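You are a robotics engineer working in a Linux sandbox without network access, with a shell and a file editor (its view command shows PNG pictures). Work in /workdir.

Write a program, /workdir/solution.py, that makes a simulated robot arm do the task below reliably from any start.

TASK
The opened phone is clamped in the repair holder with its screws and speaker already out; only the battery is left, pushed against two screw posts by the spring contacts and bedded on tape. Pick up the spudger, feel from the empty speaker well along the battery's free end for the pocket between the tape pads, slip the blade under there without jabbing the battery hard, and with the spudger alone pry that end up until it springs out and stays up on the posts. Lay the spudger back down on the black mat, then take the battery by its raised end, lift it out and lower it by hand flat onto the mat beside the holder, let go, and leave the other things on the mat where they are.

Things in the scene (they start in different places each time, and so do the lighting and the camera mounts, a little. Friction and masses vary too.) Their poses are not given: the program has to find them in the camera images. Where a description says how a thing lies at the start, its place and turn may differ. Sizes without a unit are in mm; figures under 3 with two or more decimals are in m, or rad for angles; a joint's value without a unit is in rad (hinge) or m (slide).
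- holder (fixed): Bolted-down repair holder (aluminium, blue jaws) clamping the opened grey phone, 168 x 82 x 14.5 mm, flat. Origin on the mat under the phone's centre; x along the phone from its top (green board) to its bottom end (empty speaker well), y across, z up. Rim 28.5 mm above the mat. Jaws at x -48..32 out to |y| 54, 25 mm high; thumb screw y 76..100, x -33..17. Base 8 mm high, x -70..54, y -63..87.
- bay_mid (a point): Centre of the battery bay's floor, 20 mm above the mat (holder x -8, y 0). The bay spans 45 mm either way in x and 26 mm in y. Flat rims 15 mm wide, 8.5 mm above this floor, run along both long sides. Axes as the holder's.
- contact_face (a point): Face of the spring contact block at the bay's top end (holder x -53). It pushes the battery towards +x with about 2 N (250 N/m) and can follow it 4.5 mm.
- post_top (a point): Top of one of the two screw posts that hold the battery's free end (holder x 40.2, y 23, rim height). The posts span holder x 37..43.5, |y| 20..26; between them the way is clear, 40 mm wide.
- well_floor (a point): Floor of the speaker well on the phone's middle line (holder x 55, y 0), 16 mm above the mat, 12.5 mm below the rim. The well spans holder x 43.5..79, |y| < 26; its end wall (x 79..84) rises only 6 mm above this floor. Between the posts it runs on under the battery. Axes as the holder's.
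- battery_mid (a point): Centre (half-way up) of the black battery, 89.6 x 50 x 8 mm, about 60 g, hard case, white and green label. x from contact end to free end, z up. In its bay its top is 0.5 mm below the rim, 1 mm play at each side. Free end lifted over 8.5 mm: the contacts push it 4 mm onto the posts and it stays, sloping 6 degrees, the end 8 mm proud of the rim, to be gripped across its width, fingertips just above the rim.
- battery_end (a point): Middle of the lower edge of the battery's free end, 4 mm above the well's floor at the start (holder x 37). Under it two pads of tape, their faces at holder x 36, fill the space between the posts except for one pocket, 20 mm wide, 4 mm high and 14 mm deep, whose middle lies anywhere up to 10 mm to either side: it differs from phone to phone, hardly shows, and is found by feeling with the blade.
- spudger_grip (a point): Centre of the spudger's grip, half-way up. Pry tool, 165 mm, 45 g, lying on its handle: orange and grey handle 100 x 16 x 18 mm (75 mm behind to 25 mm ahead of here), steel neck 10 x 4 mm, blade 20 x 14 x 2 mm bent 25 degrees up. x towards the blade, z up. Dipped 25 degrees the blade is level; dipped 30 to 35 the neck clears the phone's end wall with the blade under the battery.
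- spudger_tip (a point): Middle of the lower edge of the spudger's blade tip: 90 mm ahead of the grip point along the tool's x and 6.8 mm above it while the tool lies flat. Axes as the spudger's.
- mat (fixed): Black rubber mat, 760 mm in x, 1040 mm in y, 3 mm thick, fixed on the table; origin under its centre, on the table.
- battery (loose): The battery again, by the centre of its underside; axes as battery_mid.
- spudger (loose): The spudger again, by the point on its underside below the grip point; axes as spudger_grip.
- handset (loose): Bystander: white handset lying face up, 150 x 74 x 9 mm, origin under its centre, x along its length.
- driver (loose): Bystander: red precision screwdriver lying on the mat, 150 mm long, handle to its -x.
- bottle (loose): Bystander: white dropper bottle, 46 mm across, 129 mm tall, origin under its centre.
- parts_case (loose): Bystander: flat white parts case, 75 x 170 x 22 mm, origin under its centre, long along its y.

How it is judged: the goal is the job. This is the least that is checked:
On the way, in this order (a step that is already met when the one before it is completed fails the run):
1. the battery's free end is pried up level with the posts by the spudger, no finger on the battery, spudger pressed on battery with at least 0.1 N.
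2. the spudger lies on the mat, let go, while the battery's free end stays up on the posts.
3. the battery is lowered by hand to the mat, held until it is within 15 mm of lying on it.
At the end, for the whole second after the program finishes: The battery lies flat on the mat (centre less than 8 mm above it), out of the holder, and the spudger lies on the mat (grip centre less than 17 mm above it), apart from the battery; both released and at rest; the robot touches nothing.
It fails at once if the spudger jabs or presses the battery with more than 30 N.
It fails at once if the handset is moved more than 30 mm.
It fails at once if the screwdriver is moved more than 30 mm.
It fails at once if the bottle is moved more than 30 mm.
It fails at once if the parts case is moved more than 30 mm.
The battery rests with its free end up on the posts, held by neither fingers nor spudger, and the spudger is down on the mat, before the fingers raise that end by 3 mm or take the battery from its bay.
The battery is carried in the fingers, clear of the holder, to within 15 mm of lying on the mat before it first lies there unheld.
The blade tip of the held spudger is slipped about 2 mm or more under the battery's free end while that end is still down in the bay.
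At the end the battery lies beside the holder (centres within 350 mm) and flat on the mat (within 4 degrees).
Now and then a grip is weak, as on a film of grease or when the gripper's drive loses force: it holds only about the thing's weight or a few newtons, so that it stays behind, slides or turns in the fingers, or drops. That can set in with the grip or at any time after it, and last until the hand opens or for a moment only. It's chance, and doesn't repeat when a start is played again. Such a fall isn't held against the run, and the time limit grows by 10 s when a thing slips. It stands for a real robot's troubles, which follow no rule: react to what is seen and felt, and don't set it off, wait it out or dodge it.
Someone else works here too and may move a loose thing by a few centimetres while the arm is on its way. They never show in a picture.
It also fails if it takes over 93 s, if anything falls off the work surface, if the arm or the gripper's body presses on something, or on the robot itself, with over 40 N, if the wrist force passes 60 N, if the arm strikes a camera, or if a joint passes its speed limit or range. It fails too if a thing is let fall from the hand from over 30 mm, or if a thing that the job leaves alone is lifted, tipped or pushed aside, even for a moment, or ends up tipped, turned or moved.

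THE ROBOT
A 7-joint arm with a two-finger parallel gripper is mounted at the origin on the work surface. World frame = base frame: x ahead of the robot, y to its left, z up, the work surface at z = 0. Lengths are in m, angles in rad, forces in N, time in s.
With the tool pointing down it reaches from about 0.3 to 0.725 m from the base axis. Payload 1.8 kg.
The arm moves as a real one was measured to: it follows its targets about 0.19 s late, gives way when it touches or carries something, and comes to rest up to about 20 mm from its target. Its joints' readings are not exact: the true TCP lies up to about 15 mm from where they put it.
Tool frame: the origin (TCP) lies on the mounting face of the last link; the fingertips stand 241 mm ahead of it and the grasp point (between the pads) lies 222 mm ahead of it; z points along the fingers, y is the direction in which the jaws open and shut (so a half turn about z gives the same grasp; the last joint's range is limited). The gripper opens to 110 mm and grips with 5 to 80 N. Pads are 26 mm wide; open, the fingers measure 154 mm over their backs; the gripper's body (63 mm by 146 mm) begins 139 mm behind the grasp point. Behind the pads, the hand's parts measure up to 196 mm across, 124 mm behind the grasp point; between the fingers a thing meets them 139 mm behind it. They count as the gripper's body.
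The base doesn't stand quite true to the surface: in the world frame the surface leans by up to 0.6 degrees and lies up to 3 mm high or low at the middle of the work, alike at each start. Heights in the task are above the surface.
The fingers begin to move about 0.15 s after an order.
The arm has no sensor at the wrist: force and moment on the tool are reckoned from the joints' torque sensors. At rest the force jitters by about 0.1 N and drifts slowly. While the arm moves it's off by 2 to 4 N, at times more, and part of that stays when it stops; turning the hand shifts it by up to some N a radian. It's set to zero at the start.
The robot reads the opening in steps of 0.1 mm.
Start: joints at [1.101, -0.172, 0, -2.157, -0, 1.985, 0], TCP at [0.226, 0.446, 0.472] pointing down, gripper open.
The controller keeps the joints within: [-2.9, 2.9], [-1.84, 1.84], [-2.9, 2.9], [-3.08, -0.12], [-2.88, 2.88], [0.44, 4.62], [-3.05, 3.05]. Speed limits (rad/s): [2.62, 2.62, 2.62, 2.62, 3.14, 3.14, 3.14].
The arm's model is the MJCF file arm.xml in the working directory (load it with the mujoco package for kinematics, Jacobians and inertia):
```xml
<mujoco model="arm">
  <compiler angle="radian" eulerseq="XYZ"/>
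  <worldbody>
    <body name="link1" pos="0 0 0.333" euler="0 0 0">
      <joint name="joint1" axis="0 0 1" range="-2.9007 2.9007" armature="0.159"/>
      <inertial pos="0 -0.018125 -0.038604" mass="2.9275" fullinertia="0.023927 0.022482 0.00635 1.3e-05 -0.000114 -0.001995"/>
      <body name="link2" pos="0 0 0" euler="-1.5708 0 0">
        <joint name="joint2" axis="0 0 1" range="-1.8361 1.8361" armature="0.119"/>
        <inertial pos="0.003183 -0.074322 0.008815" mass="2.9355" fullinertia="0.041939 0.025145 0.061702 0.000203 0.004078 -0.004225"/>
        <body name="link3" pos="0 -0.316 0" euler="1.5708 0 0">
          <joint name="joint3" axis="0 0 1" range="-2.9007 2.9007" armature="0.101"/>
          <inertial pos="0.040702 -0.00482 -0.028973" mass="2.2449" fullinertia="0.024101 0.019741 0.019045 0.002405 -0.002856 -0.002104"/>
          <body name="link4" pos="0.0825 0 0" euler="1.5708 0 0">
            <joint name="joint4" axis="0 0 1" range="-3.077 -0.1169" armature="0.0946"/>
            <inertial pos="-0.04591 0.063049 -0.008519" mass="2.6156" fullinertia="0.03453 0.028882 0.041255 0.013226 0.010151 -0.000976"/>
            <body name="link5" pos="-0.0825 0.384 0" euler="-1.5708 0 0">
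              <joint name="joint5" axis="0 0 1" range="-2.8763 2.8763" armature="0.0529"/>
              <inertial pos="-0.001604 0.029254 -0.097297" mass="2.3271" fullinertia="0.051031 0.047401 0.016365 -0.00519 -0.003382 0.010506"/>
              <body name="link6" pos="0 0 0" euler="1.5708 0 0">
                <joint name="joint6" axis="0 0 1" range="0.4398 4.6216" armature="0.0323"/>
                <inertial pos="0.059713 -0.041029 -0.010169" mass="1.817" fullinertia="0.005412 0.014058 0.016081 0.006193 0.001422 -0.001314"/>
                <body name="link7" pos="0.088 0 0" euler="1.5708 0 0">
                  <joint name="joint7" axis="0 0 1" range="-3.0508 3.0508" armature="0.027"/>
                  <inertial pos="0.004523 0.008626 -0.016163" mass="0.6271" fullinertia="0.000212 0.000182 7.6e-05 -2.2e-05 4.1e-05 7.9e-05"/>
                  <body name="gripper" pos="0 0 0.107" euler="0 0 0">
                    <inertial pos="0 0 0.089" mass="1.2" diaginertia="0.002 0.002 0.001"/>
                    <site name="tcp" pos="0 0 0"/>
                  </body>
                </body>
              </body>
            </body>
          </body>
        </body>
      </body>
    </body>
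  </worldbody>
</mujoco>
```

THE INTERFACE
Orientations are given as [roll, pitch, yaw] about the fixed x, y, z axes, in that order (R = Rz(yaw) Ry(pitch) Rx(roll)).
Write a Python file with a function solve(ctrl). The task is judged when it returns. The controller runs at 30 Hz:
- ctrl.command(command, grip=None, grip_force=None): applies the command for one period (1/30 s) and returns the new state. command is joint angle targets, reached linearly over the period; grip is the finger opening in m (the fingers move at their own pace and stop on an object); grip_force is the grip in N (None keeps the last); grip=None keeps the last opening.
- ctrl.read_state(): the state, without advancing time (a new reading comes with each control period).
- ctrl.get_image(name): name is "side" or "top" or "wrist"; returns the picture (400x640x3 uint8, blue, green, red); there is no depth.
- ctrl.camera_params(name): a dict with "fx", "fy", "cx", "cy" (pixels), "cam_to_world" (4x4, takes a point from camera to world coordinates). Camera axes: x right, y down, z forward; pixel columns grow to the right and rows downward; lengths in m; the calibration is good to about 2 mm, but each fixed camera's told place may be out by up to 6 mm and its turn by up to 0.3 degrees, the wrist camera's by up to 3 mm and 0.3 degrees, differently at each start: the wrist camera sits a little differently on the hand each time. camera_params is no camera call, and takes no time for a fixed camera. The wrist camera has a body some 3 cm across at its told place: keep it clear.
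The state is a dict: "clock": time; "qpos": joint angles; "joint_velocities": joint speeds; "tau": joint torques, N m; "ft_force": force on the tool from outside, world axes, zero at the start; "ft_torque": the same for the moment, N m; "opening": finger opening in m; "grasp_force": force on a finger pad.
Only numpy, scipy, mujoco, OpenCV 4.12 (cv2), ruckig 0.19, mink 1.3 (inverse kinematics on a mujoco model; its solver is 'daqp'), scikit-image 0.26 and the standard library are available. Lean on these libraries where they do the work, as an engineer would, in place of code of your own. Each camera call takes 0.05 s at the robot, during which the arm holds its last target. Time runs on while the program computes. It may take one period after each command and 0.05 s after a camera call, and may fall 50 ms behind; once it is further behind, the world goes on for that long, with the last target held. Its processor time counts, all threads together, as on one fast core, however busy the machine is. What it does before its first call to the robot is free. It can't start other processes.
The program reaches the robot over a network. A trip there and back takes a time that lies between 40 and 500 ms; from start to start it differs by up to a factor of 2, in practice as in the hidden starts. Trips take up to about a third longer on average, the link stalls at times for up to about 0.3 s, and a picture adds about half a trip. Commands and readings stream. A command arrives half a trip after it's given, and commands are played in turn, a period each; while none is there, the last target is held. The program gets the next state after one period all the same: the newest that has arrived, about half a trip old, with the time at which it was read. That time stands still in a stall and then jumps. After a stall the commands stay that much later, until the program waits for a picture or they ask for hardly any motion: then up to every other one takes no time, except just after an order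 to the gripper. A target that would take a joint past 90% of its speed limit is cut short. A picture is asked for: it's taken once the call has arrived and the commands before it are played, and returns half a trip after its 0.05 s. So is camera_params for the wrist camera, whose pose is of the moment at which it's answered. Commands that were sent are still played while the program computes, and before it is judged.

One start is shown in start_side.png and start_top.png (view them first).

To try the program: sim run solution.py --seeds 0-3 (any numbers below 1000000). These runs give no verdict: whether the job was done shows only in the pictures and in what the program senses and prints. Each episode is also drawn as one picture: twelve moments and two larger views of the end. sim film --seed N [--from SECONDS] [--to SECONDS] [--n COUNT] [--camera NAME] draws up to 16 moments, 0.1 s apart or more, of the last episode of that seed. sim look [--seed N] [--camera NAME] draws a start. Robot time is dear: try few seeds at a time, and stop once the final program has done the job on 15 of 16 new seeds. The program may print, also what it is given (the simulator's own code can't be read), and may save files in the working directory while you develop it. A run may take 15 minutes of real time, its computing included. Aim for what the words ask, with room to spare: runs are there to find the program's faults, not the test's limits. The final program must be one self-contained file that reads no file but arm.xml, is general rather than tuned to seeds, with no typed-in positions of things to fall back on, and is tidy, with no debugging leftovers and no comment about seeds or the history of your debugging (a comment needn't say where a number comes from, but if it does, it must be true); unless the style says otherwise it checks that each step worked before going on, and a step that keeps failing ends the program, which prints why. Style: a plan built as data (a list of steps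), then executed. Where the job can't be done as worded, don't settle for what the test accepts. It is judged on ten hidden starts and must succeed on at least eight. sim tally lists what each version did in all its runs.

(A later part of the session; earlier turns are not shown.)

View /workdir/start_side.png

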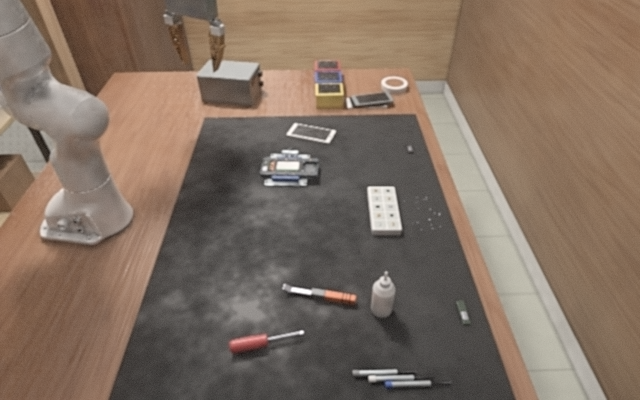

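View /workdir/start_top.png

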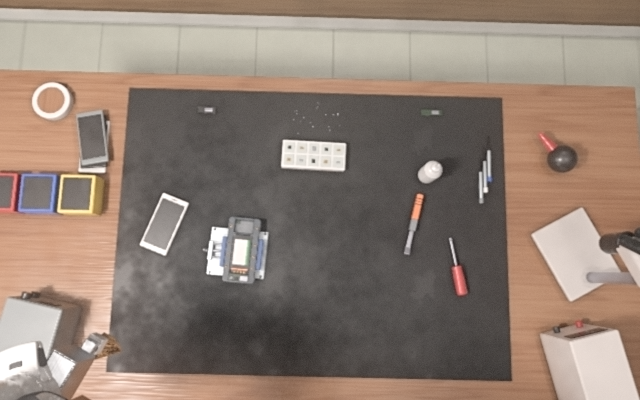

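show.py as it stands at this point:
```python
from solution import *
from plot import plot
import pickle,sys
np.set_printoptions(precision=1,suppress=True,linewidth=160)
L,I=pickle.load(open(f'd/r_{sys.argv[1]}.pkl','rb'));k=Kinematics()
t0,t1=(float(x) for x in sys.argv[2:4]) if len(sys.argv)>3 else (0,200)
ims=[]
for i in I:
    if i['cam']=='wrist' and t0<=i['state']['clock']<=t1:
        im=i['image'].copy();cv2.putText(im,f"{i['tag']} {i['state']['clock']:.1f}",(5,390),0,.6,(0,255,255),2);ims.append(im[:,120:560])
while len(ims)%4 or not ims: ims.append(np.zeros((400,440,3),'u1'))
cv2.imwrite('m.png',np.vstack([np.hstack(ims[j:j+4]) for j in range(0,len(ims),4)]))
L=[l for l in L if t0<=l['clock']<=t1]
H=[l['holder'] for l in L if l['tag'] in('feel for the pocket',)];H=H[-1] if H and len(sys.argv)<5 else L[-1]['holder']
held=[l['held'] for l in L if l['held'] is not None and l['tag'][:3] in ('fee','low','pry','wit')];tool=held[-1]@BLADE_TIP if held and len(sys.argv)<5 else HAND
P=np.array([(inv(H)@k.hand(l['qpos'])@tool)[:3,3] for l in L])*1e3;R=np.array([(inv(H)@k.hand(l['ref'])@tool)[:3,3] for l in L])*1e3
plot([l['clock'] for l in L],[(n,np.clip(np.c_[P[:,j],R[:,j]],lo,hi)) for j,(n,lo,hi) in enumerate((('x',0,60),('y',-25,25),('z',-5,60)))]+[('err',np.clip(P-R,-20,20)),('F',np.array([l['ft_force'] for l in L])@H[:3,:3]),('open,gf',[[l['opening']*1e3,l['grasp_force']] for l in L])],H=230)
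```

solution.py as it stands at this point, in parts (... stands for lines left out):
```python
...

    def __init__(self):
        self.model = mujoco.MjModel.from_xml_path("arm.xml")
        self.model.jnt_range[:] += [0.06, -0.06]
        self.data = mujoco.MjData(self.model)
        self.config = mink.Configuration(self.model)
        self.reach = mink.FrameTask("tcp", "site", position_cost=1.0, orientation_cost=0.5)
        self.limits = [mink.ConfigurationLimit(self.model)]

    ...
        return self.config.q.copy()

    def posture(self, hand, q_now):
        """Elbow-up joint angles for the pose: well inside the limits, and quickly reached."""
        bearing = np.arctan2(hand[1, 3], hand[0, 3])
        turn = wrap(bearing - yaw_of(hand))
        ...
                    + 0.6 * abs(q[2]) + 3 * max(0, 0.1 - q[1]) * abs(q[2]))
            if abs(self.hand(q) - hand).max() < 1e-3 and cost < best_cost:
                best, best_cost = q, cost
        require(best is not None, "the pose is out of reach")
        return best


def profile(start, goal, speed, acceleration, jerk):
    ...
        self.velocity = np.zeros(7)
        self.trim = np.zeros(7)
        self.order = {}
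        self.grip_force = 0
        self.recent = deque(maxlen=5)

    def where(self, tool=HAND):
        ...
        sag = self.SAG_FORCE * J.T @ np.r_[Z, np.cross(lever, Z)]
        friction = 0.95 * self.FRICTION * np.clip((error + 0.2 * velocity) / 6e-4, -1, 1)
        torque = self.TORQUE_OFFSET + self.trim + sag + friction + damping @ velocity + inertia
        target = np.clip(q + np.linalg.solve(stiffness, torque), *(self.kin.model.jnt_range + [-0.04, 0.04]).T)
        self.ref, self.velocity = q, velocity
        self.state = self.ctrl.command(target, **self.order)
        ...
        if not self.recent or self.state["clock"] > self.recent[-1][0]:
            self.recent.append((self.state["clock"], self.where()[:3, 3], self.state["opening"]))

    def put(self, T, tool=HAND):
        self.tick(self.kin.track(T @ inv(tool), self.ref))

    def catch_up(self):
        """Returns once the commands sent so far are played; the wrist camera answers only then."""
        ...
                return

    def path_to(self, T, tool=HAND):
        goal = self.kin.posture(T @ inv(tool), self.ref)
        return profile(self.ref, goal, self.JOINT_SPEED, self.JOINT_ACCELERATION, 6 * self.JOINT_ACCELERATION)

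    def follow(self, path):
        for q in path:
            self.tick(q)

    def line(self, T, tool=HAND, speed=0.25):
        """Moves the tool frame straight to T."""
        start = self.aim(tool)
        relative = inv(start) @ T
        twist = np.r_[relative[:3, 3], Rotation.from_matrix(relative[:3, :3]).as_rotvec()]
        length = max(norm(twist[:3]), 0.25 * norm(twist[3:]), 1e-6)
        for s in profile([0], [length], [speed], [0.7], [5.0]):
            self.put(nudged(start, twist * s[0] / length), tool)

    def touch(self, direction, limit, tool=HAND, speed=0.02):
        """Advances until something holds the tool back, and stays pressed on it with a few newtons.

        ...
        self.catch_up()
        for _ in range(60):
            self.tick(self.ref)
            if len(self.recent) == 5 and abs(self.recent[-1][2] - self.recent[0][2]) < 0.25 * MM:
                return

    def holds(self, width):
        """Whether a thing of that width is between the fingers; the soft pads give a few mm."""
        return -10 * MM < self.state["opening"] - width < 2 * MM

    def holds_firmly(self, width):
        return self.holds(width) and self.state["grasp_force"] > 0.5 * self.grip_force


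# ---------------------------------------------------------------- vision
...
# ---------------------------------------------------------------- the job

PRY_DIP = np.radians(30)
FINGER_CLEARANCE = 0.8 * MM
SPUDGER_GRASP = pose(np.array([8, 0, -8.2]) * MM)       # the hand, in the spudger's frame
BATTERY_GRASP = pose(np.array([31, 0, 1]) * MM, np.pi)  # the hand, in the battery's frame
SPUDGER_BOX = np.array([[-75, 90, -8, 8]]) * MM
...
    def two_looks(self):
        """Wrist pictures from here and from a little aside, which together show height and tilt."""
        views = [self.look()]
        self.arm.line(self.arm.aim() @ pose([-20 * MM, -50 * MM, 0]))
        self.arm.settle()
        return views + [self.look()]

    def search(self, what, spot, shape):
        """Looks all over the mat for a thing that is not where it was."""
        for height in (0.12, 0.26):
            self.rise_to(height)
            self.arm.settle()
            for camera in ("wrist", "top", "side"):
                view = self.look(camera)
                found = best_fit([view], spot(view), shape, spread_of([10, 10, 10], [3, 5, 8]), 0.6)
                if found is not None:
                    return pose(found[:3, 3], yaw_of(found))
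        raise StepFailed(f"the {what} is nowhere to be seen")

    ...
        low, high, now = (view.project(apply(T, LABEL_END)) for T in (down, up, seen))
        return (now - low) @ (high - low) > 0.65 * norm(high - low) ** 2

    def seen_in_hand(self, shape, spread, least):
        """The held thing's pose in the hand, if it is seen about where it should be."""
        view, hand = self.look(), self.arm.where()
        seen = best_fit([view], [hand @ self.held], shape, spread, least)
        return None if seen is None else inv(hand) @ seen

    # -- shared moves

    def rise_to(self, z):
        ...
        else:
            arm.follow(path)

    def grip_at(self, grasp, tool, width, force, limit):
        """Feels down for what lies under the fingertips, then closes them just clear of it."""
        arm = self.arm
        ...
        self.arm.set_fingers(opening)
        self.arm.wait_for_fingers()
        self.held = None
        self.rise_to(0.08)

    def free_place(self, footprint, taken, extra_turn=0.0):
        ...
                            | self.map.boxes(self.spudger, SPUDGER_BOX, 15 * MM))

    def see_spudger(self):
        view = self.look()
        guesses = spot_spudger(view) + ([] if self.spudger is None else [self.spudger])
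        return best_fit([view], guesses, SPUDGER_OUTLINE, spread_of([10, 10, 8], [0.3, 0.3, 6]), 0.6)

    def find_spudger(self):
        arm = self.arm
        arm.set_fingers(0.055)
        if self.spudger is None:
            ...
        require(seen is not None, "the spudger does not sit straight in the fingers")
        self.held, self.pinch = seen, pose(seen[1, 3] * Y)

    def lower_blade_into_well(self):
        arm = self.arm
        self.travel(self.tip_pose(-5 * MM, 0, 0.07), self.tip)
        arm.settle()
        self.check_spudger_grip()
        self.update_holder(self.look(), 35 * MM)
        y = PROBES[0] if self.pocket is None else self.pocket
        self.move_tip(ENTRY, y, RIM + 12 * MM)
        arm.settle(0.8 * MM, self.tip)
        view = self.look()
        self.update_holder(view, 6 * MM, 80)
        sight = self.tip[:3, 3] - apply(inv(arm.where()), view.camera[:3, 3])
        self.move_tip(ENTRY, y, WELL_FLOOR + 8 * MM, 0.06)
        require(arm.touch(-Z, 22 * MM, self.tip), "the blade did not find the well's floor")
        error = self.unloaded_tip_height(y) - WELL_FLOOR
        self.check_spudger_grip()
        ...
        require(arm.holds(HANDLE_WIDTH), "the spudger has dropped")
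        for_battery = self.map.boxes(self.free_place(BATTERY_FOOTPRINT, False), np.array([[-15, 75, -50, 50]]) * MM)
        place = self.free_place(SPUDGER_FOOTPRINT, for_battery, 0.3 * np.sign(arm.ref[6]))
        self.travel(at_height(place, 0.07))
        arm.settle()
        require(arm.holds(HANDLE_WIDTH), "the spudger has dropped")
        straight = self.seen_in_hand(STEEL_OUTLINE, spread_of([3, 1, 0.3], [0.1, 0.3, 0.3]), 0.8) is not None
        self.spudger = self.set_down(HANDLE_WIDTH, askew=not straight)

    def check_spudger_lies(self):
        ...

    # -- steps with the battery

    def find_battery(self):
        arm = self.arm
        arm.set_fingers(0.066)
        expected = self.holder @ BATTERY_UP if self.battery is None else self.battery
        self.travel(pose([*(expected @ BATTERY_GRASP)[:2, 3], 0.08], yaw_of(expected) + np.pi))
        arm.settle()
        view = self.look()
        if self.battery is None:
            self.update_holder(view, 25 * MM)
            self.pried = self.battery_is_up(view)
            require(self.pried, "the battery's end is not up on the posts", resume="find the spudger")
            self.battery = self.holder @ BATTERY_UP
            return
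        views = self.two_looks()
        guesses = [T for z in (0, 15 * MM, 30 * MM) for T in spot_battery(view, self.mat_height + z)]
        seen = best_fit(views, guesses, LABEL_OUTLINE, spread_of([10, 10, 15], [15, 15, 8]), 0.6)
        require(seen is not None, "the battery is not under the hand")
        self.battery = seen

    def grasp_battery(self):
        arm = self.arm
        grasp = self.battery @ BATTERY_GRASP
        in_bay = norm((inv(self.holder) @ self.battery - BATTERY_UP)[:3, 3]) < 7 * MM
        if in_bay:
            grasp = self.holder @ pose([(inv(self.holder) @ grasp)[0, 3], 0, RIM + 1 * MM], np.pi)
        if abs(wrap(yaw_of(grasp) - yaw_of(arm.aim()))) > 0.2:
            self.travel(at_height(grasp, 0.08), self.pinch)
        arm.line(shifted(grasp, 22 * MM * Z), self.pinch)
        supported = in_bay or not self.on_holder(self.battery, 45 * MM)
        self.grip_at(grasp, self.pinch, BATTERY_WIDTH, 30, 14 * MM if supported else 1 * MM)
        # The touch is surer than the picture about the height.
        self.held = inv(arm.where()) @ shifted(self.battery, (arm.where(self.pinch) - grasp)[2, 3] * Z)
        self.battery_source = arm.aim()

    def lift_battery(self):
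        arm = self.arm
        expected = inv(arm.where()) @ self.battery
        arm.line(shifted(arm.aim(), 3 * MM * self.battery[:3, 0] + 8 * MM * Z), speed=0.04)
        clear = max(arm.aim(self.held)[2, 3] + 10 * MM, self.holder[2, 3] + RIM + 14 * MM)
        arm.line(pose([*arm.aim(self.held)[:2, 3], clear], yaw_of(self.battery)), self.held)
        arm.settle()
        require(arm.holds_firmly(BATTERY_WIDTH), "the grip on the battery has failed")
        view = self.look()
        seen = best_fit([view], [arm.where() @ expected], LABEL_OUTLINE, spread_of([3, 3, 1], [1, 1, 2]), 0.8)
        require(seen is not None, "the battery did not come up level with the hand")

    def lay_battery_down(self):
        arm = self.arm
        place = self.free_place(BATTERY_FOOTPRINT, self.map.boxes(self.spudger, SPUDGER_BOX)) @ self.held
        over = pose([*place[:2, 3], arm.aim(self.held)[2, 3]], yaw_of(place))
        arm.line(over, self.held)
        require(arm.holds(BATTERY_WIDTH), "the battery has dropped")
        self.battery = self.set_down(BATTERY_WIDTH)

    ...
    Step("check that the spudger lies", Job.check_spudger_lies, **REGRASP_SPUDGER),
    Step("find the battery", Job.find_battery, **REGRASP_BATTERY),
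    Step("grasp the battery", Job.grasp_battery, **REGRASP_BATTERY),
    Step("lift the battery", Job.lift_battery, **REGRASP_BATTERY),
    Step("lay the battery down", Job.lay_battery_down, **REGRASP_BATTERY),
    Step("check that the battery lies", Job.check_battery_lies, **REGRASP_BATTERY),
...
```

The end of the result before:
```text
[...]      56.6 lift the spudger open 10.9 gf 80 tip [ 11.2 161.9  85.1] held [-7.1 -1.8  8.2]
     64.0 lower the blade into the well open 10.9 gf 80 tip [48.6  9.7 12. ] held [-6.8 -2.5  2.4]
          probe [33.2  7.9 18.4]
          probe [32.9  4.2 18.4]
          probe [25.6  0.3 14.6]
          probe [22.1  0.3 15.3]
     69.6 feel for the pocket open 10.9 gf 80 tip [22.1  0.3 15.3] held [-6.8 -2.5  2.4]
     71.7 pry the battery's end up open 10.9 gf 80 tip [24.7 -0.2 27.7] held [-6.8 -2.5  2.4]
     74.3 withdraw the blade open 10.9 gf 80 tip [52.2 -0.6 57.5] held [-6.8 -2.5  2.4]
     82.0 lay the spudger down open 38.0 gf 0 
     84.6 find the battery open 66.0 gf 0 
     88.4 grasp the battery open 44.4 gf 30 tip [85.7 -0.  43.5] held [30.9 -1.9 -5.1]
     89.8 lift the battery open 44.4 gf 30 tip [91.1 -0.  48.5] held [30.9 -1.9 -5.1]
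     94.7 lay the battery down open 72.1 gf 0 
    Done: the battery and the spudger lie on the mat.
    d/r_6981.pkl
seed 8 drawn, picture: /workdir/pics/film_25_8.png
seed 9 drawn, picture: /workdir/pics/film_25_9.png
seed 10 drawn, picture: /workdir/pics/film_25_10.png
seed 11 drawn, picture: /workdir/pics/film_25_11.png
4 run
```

```bash
cd /workdir; python show.py 8541 10 19 h; cp m.png m0.png; python show.py 0260 44 66 h; cp m.png m1.png;cp p.png p1.png; python show.py 6981 12 50 h; cp m.png m2.png
```

View /workdir/m0.png

View /workdir/pics/film_25_9.png

View /workdir/m1.png

View /workdir/m2.png

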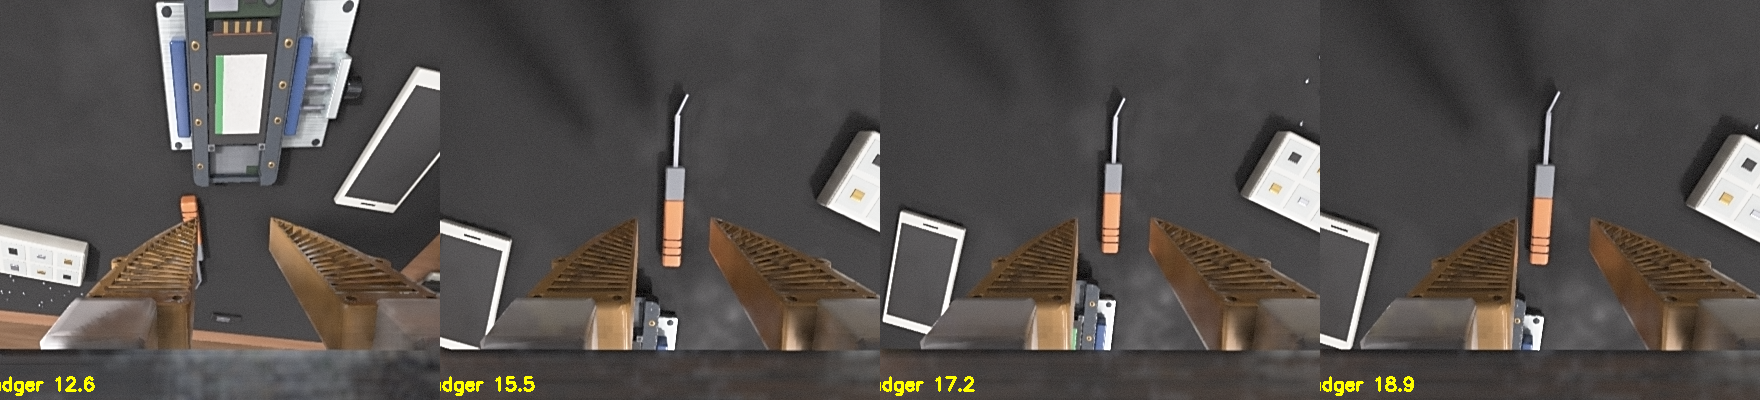

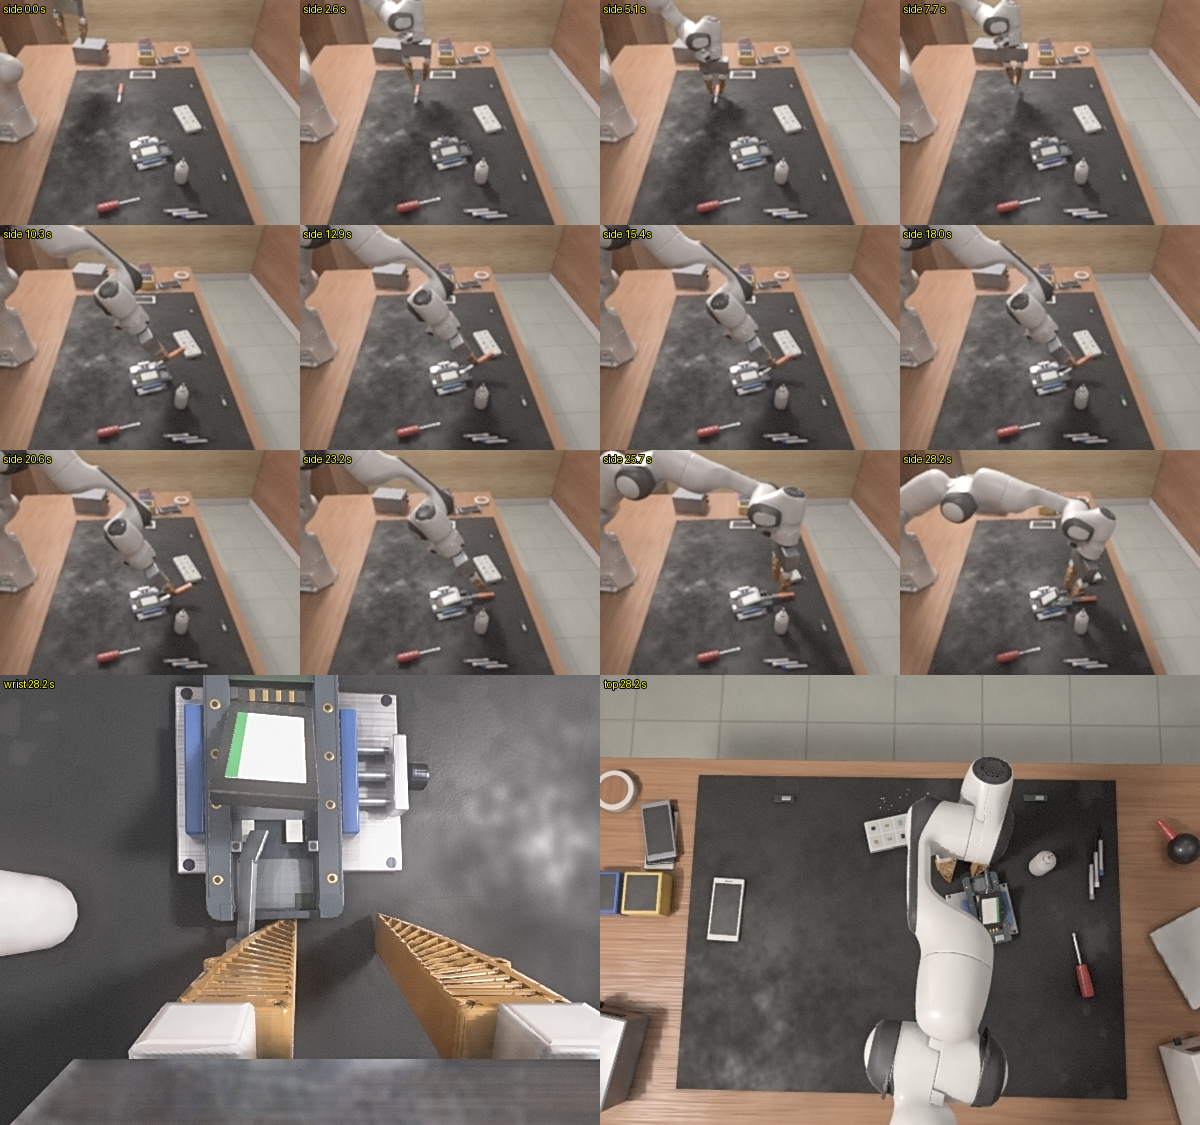

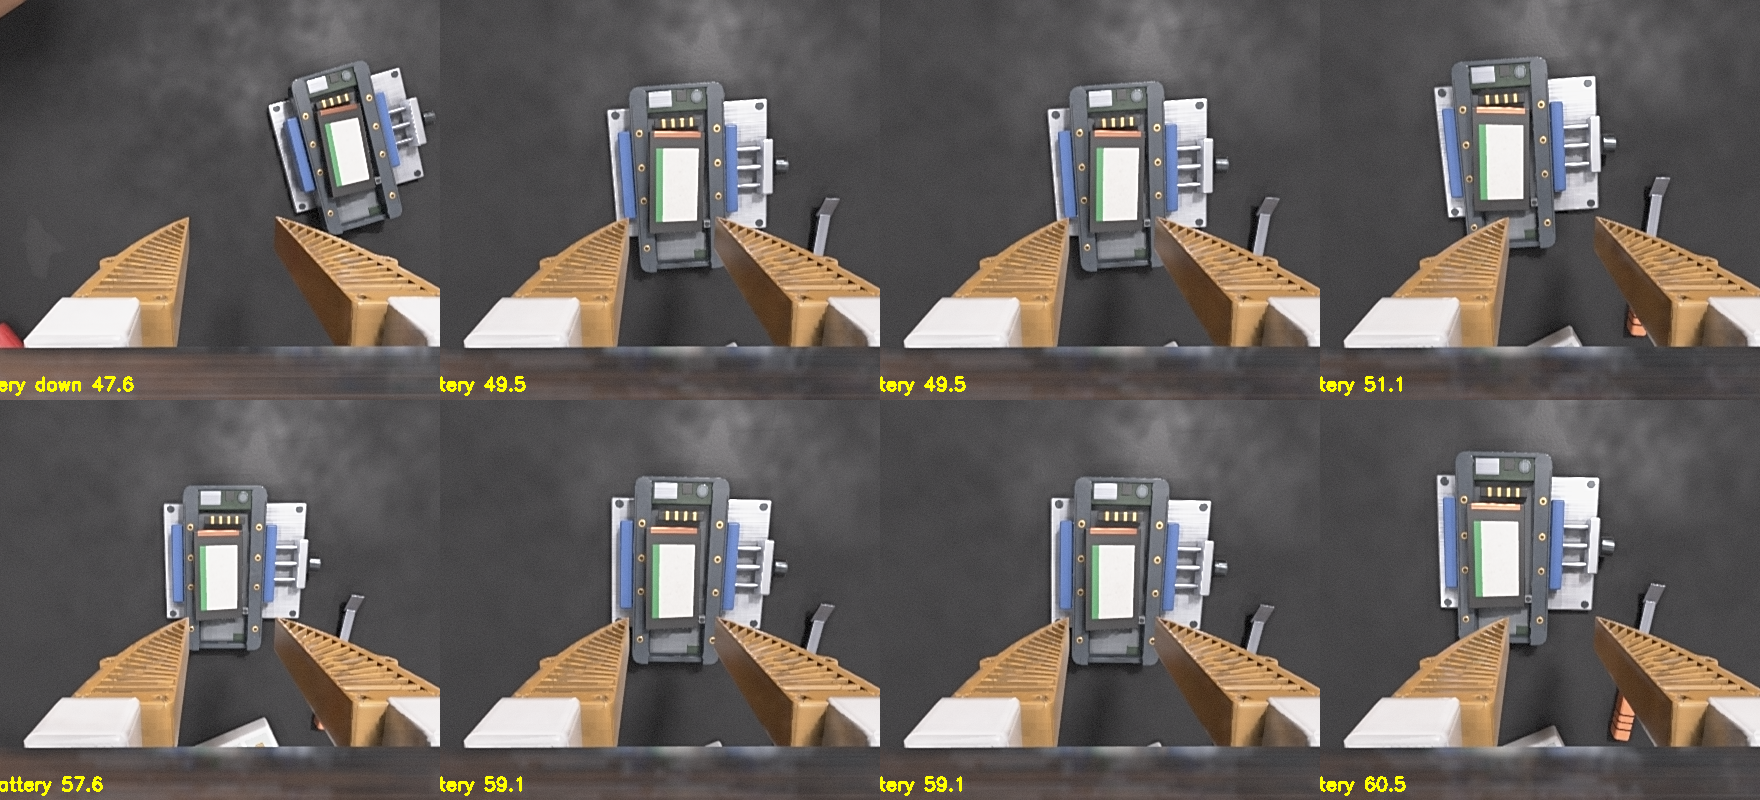

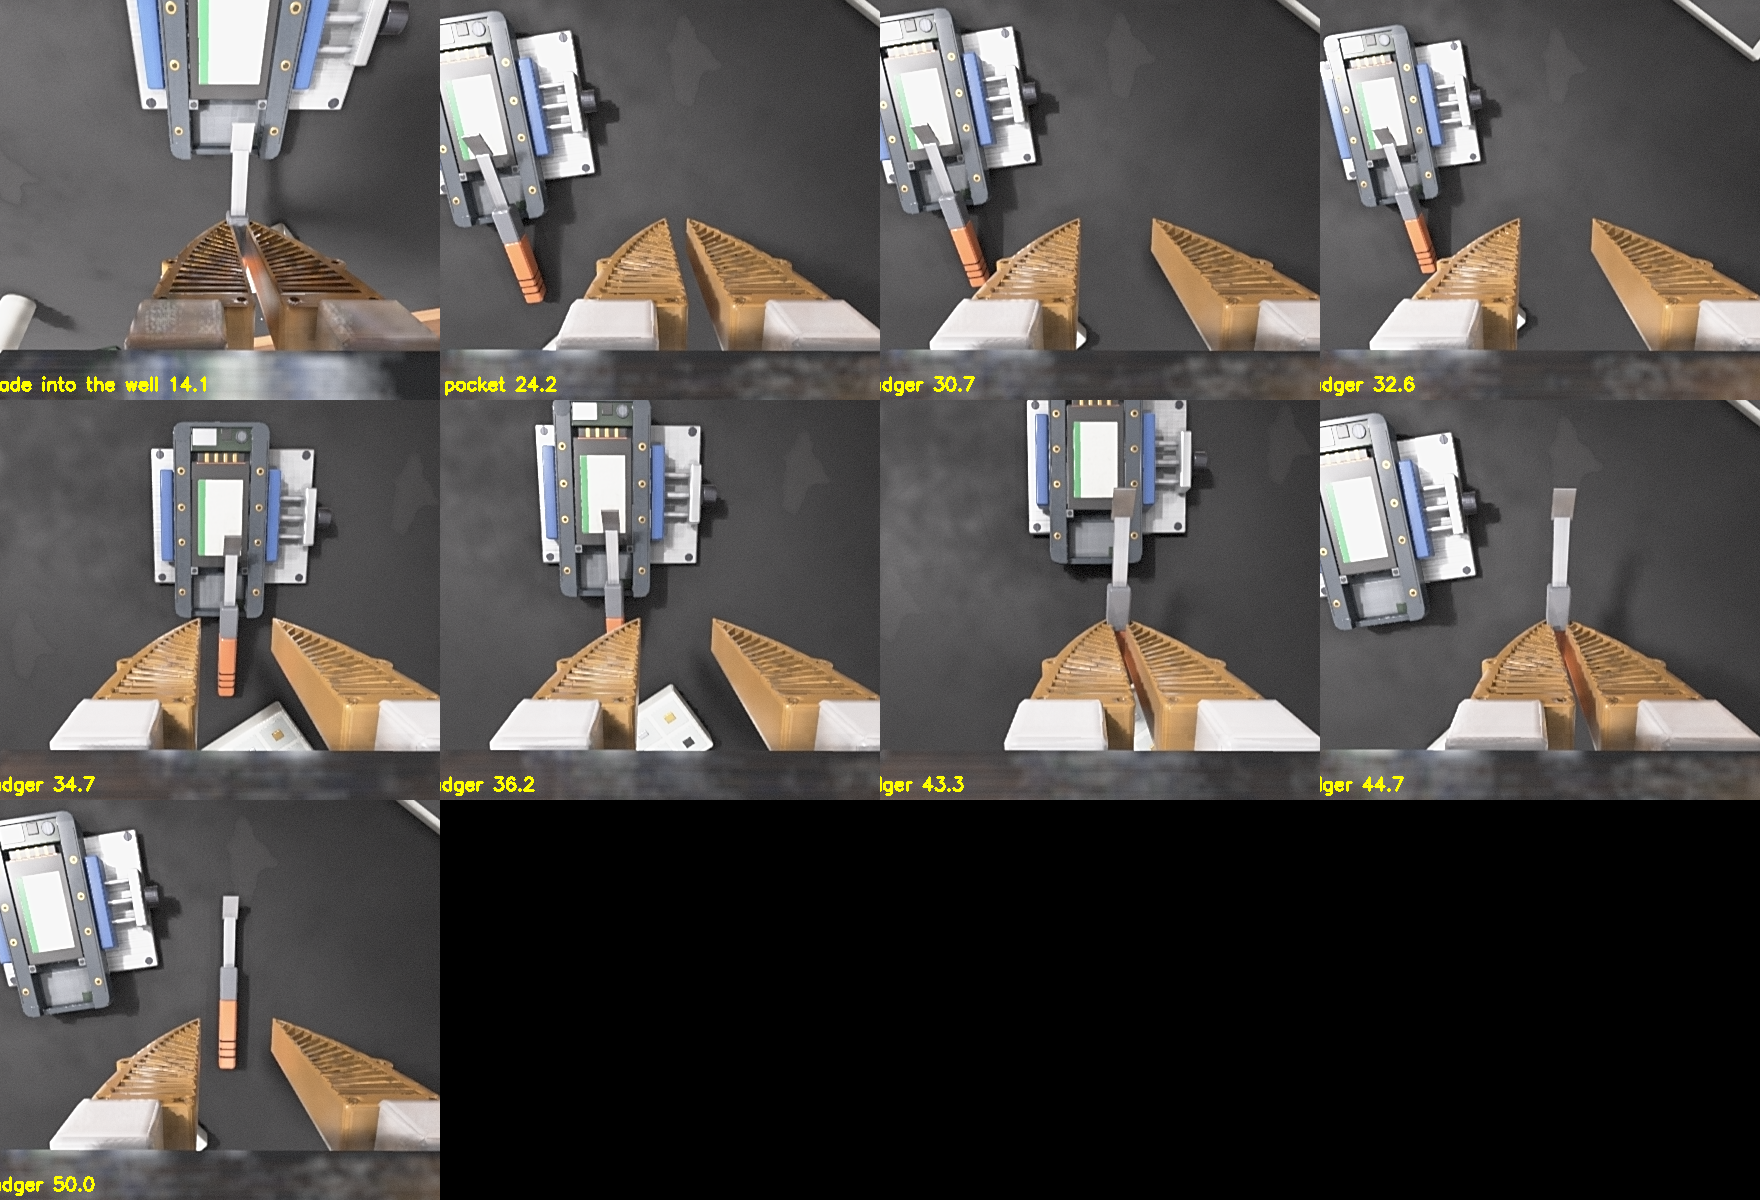

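```bash
cd /workdir; python - <<'E'
exec(open('ed.py').read())
rep("""        self.model.jnt_range[:] += [0.06, -0.06]
""","""        self.model.jnt_range[:] += [0.06, -0.06]
        self.target_range = (self.model.jnt_range + [-0.04, 0.04]).T
        self.model.jnt_range[3, 1] = -0.8   # keeps the elbow from straightening
""")
rep("*(self.kin.model.jnt_range + [-0.04, 0.04]).T)","*self.kin.target_range)")
rep('''        require(best is not None, "the pose is out of reach")
        return best
''','''        return best
''')
rep('''well inside the limits, and quickly reached."""''','''well inside the limits and quickly reached; or None."""''')
rep('''        goal = self.kin.posture(T @ inv(tool), self.ref)
''','''        goal = self.kin.posture(T @ inv(tool), self.ref)
        require(goal is not None, "the place is out of reach")
''')
rep('''    def put(self, T, tool=HAND):
        self.tick(self.kin.track(T @ inv(tool), self.ref))
''','''    def next_joints(self, hand, q):
        """Joint angles for the next pose of a path that the arm can follow smoothly from q."""
        following = self.kin.track(hand, q)
        require(abs(self.kin.hand(following) - hand).max() < 3e-3 and np.all(abs(following - q) < self.JOINT_SPEED * DT),
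                "the path leads out of reach")
        return following

    def put(self, T, tool=HAND):
        self.tick(self.next_joints(T @ inv(tool), self.ref))
''')
between("        for s in profile([0], [length]","    def touch(",'''        for slowdown in (1, 2, 4):
            path = [self.ref]
            try:
                for s, in profile([0], [length], [speed / slowdown], [0.7], [5.0]):
                    path.append(self.next_joints(nudged(start, twist * s / length) @ inv(tool), path[-1]))
            except StepFailed:
                continue
            return self.follow(path[1:])
        raise StepFailed("the path leads out of reach")

''')
rep('"""Moves the tool frame straight to T."""','"""Moves the tool frame straight to T, more slowly if the joints could not keep up."""')
rep('''        return self.holds(width) and self.state["grasp_force"] > 0.5 * self.grip_force
''','''        """Whether, besides, the grip has its force and the fingers have not crept since they closed."""
        crept = abs(self.state["opening"] - self.closed_to) > 1.3 * MM
        return self.holds(width) and self.state["grasp_force"] > 0.5 * self.grip_force and not crept
''')
rep("        self.grip_force = 0\n","        self.grip_force = self.closed_to = 0\n")
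rep('''< 0.25 * MM:
                return

    def holds(''','''< 0.25 * MM:
                break
        self.closed_to = self.state["opening"]

    def holds(''')
rep("pose([-20 * MM, -50 * MM, 0])","pose(-40 * MM * Y)")
rep("(0.12, 0.26)","(0.08, 0.26)")
rep('''            for camera in ("wrist", "top", "side"):
                view = self.look(camera)
                found = best_fit([view], spot(view), shape, spread_of([10, 10, 10], [3, 5, 8]), 0.6)
                if found is not None:
                    return pose(found[:3, 3], yaw_of(found))''','''            for camera in ("wrist", "top", "side"):
                view = self.look(camera)
                found = best_fit([view], spot(view), shape, spread_of([10, 10, 5], [3, 5, 8]), 0.6)
                if found is not None:
                    return pose(found[:3, 3], yaw_of(found))''')
between("    def seen_in_hand","    # -- shared moves",'''    def blade_in_hand(self, least):
        """The spudger's pose in the hand, if that share of its steel is seen about where it should be."""
        view, hand = self.look(), self.arm.where()
        seen = best_fit([view], [hand @ self.held], STEEL_OUTLINE, spread_of([5, 4, 0.3], [0.1, 0.3, 1]), least)
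        return None if seen is None else inv(hand) @ seen

''')
between("    def find_spudger(self):","    def lower_blade_into_well",'''    def spudger_grasp(self):
        """The hand in the spudger's frame: square to the handle, or slanted if only that is in reach."""
        towards_base = -np.sign(self.spudger[:2, 0] @ self.spudger[:2, 3])
        for slant in towards_base * np.array([0, 0.2, 0.4, 0.6]):
            grasp = SPUDGER_GRASP @ pose(PAD_HALF_WIDTH * abs(np.sin(slant)) * Z, dip=slant)
            hand = self.spudger @ grasp
            farther = shifted(hand, 15 * MM * hand[:3, 3] / norm(hand[:3, 3]))
            if all(self.arm.kin.posture(T, self.arm.ref) is not None for T in (farther, at_height(farther, HOVER))):
                return grasp
        raise StepFailed("the spudger lies out of reach")

    def find_spudger(self):
        arm = self.arm
        arm.set_fingers(0.09)
        if self.spudger is None:
            self.spudger = self.search("spudger", spot_spudger, SPUDGER_OUTLINE)
        self.travel(at_height(self.spudger @ self.spudger_grasp(), HOVER))
        arm.settle()
        if self.holder_measured and self.on_holder(self.spudger, 90 * MM):
            views = self.two_looks()
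            guesses = [shifted(T, lift * Z) @ pose(dip=dip) for T in spot_spudger(views[0])[:2] + [self.spudger]
                       for lift, dip in ((0, 0), (15 * MM, -0.25), (25 * MM, 0))]
            self.spudger = best_fit(views, guesses, SPUDGER_OUTLINE, spread_of([10, 10, 15], [0.1, 15, 6]), 0.45)
        else:
            self.spudger = self.see_spudger()
        require(self.spudger is not None, "the spudger is not seen lying blade up under the hand")

    def grasp_spudger(self):
        arm = self.arm
        flat = abs(dip_of(self.spudger)) < 0.05 and self.spudger[2, 3] < self.mat_height + 24 * MM
        on_mat = flat or not self.on_holder(self.spudger, 90 * MM)
        grasp = self.spudger_grasp()
        arm.set_fingers(0.055)
        for _ in range(3):
            self.descend(shifted(self.spudger @ grasp, 24 * MM * Z))
            arm.settle(1.5 * MM)
            if not on_mat:
                break
            before, self.spudger = self.spudger, self.see_spudger()
            require(self.spudger is not None, "the spudger is not between the fingers")
            if norm((self.spudger - before)[:2, 3]) < 8 * MM:
                break
        arm.set_fingers(0.036)
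        self.grip_at(self.spudger @ grasp, HAND, HANDLE_WIDTH, 80, 18 * MM if on_mat else 0)
        self.held = inv(grasp)
        if on_mat:
            self.mat_height = arm.where(self.held)[2, 3] - HANDLE_HALF_HEIGHT

    def lift_spudger(self):
        arm = self.arm
        if abs(dip_of(self.spudger)) > 0.05:
            # It leans on the holder, and its blade may be under the battery.
            backwards = -pose(yaw=yaw_of(self.spudger))[:3, 0]
            arm.line(shifted(arm.aim(), 15 * MM * backwards + 3 * MM * Z), speed=0.06)
        self.rise_to(0.075)
        arm.settle()
        self.check_spudger_grip()
        if self.pried:
            return
        require(abs(dip_of(self.held)) < 0.05, "the spudger is gripped at a slant")
        seen = self.blade_in_hand(0.7)
        require(seen is not None, "the spudger does not sit straight in the fingers")
        self.held, self.pinch = seen, pose(seen[1, 3] * Y)

''')
rep("    def grip_at(",'''    def descend(self, T, tool=HAND):
        """Goes straight down to T, after turning above it if the turn is a large one."""
        if abs(wrap(yaw_of(T) - yaw_of(self.arm.aim(tool)))) > 0.2 or abs(dip_of(T) - dip_of(self.arm.aim(tool))) > 0.1:
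            self.rise_to(HOVER)
            self.travel(at_height(T, HOVER), tool)
        self.arm.line(T, tool)

    def grip_at(''')
rep("FINGER_CLEARANCE = 0.8 * MM\n","HOVER = 0.085\nPAD_HALF_WIDTH = 13 * MM\nFINGER_CLEARANCE = 0.8 * MM\n")
rep("self.rise_to(0.08)","self.rise_to(HOVER)")
rep("(0.08, 0.26)","(HOVER, 0.26)")
rep('''        self.update_holder(self.look(), 35 * MM)
''','''        view = self.look()
        self.update_holder(view, 35 * MM)
        if self.pocket is not None and self.battery_is_up(view):
            self.pried = True
            return
''')
rep('''        arm.settle(0.8 * MM, self.tip)
''','''        arm.settle(0.8 * MM, self.tip)
        self.check_spudger_grip()
''')
rep('''        self.travel(at_height(place, 0.07))
''','''        self.travel(at_height(place, 0.07) @ inv(SPUDGER_GRASP), self.held)
''')
rep('''        straight = self.seen_in_hand(STEEL_OUTLINE, spread_of([3, 1, 0.3], [0.1, 0.3, 0.3]), 0.8) is not None
''','''        seen = self.blade_in_hand(0.8)
        straight = seen is not None and norm((seen - self.held)[:3, 3]) < 3 * MM
''')
between("    def find_battery(self):","    def lay_battery_down",'''    def find_battery(self):
        arm = self.arm
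        disturbed = self.battery is not None
        expected = self.battery if disturbed else self.holder @ BATTERY_UP
        arm.set_fingers(0.09)
        self.travel(pose([*(expected @ BATTERY_GRASP)[:2, 3], HOVER], yaw_of(expected) + np.pi))
        arm.settle()
        if disturbed:
            views = self.two_looks()
            guesses = [T for z in (0, 15 * MM, 30 * MM) for T in spot_battery(views[0], self.mat_height + z)[:1]]
            seen = best_fit(views, guesses, LABEL_OUTLINE, spread_of([10, 10, 15], [15, 15, 8]), 0.6)
            require(seen is not None, "the battery is not under the hand")
            self.battery = pose(seen[:3, 3], yaw_of(seen), dip_of(seen))
            in_holder = inv(self.holder) @ seen
            self.pried = norm((in_holder - BATTERY_DOWN)[:3, 3]) > 4 * MM or abs(dip_of(in_holder)) > 0.05
        else:
            view = self.look()
            self.update_holder(view, 25 * MM)
            self.pried = self.battery_is_up(view)
            self.battery = expected = self.holder @ BATTERY_UP
        if not self.pried:
            self.battery = None
            raise StepFailed("the battery's end is not up on the posts", resume="find the spudger")

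    def grasp_battery(self):
        """Grips the higher end across its width, with the hand square to the holder's base."""
        arm = self.arm
        end = pose(yaw=np.pi if dip_of(self.battery) > 0.04 else 0)
        grasp = inv(self.holder) @ self.battery @ end @ BATTERY_GRASP
        grasp = self.holder @ pose(grasp[:3, 3], yaw_of(grasp))
        arm.set_fingers(0.068)
        self.descend(shifted(grasp, 22 * MM * Z), self.pinch)
        first_time = self.battery_source is None
        self.battery_source = grasp
        self.grip_at(grasp, self.pinch, BATTERY_WIDTH, 30, 14 * MM if first_time else 8 * MM)
        self.battery_source = arm.aim()
        self.held = inv(arm.where()) @ self.battery

    def lift_battery(self):
        arm = self.arm
        # The picture's heights are out by the camera's misplacement; the grip shows by how much.
        offset = np.clip(arm.where()[2, 3] - apply(self.battery, BATTERY_GRASP[:3, 3])[2], -5 * MM, 5 * MM)
        arm.line(shifted(arm.aim(), 3 * MM * self.battery[:3, 0] + 8 * MM * Z), speed=0.04)
        clear = max(arm.aim(self.held)[2, 3] + 10 * MM, self.holder[2, 3] + RIM + 14 * MM)
        arm.line(pose([*arm.aim(self.held)[:2, 3], clear], yaw_of(self.battery)), self.held)
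        arm.settle()
        require(arm.holds_firmly(BATTERY_WIDTH), "the grip on the battery has failed")
        view = self.look()
        seen = best_fit([view], [arm.where(self.held)], LABEL_OUTLINE, spread_of([3, 3, 3], [3, 10, 2]), 0.7)
        require(seen is not None and abs(dip_of(seen)) < 0.17, "the battery did not come up level with the hand")

''')
rep('''        # The picture's heights are out by the camera's misplacement; the grip shows by how much.
        offset = np.clip(arm.where()[2, 3] - apply(self.battery, BATTERY_GRASP[:3, 3])[2], -5 * MM, 5 * MM)
''','')
rep("self.battery = expected = self.holder","self.battery = self.holder")
rep("RIM + 14 * MM)","RIM + 12 * MM)")
rep('''        first_time = self.battery_source is None
        self.battery_source = grasp
        self.grip_at(grasp, self.pinch, BATTERY_WIDTH, 30, 14 * MM if first_time else 8 * MM)
''','''        self.grip_at(grasp, self.pinch, BATTERY_WIDTH, 30, 10 * MM)
''')
save()
E
python - <<'E'
from solution import *
import time
k=Kinematics();q=np.array([0,.3,0,-2,0,2.3,0])
for dip in (-.25,0,.2,.4):
  for z in (0.005,.085):
    t=time.time();print(dip,z,max(r for r in np.arange(.6,.9,.01) if k.posture(pose([r,0,z],2.9,dip),q) is not None),(time.time()-t)/30)
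E
cat > v8.py <<'E'
from solution import *
import pickle,glob
np.set_printoptions(precision=1,suppress=True,linewidth=160)
k=Kinematics()
for f in glob.glob('d/r_*'):
    L,I=pickle.load(open(f,'rb'))
    for i in I:
        if i['tag']=='lift the battery':
            v=View(i['image'],i['params']);T=k.hand(i['state']['qpos'])@i['held'];s,sh=fit_outline([v],shifted(T,-.003*Z),LABEL_OUTLINE,spread_of([3,3,3],[3,10,2]));print(f,np.degrees(dip_of(s)).round(1),sh,(s-T)[:3,3]*1e3)
E
python v8.py
```

```text
-0.25 0.005 0.7100000000000001 0.006484381357828776
-0.25 0.085 0.7000000000000001 0.0060302972793579105
0 0.005 0.7900000000000001 0.00596168041229248
0 0.085 0.7900000000000001 0.005964795748392741
0.2 0.005 0.8600000000000002 0.006136171023050944
0.2 0.085 0.8500000000000002 0.00591120719909668
0.4 0.005 0.9000000000000002 0.005858922004699707
0.4 0.085 0.9000000000000002 0.00588683287302653
d/r_5133.pkl 0.4 1.0 [-0.4  1.9 -2.8]
d/r_6981.pkl -1.0 1.0 [-1.8  1.3 -2.7]
d/r_6832.pkl 0.9 1.0 [ 0.5  1.6 -1.3]
d/r_1367.pkl -0.2 1.0 [-1.8  0.6 -4.7]
d/r_8747.pkl -0.7 1.0 [-1.4  1.  -0.7]
d/r_3331.pkl -0.8 1.0 [ 0.1  1.5 -1.2]
d/r_0260.pkl -1.6 0.9583333333333334 [-1.3  1.5 -3.8]
```

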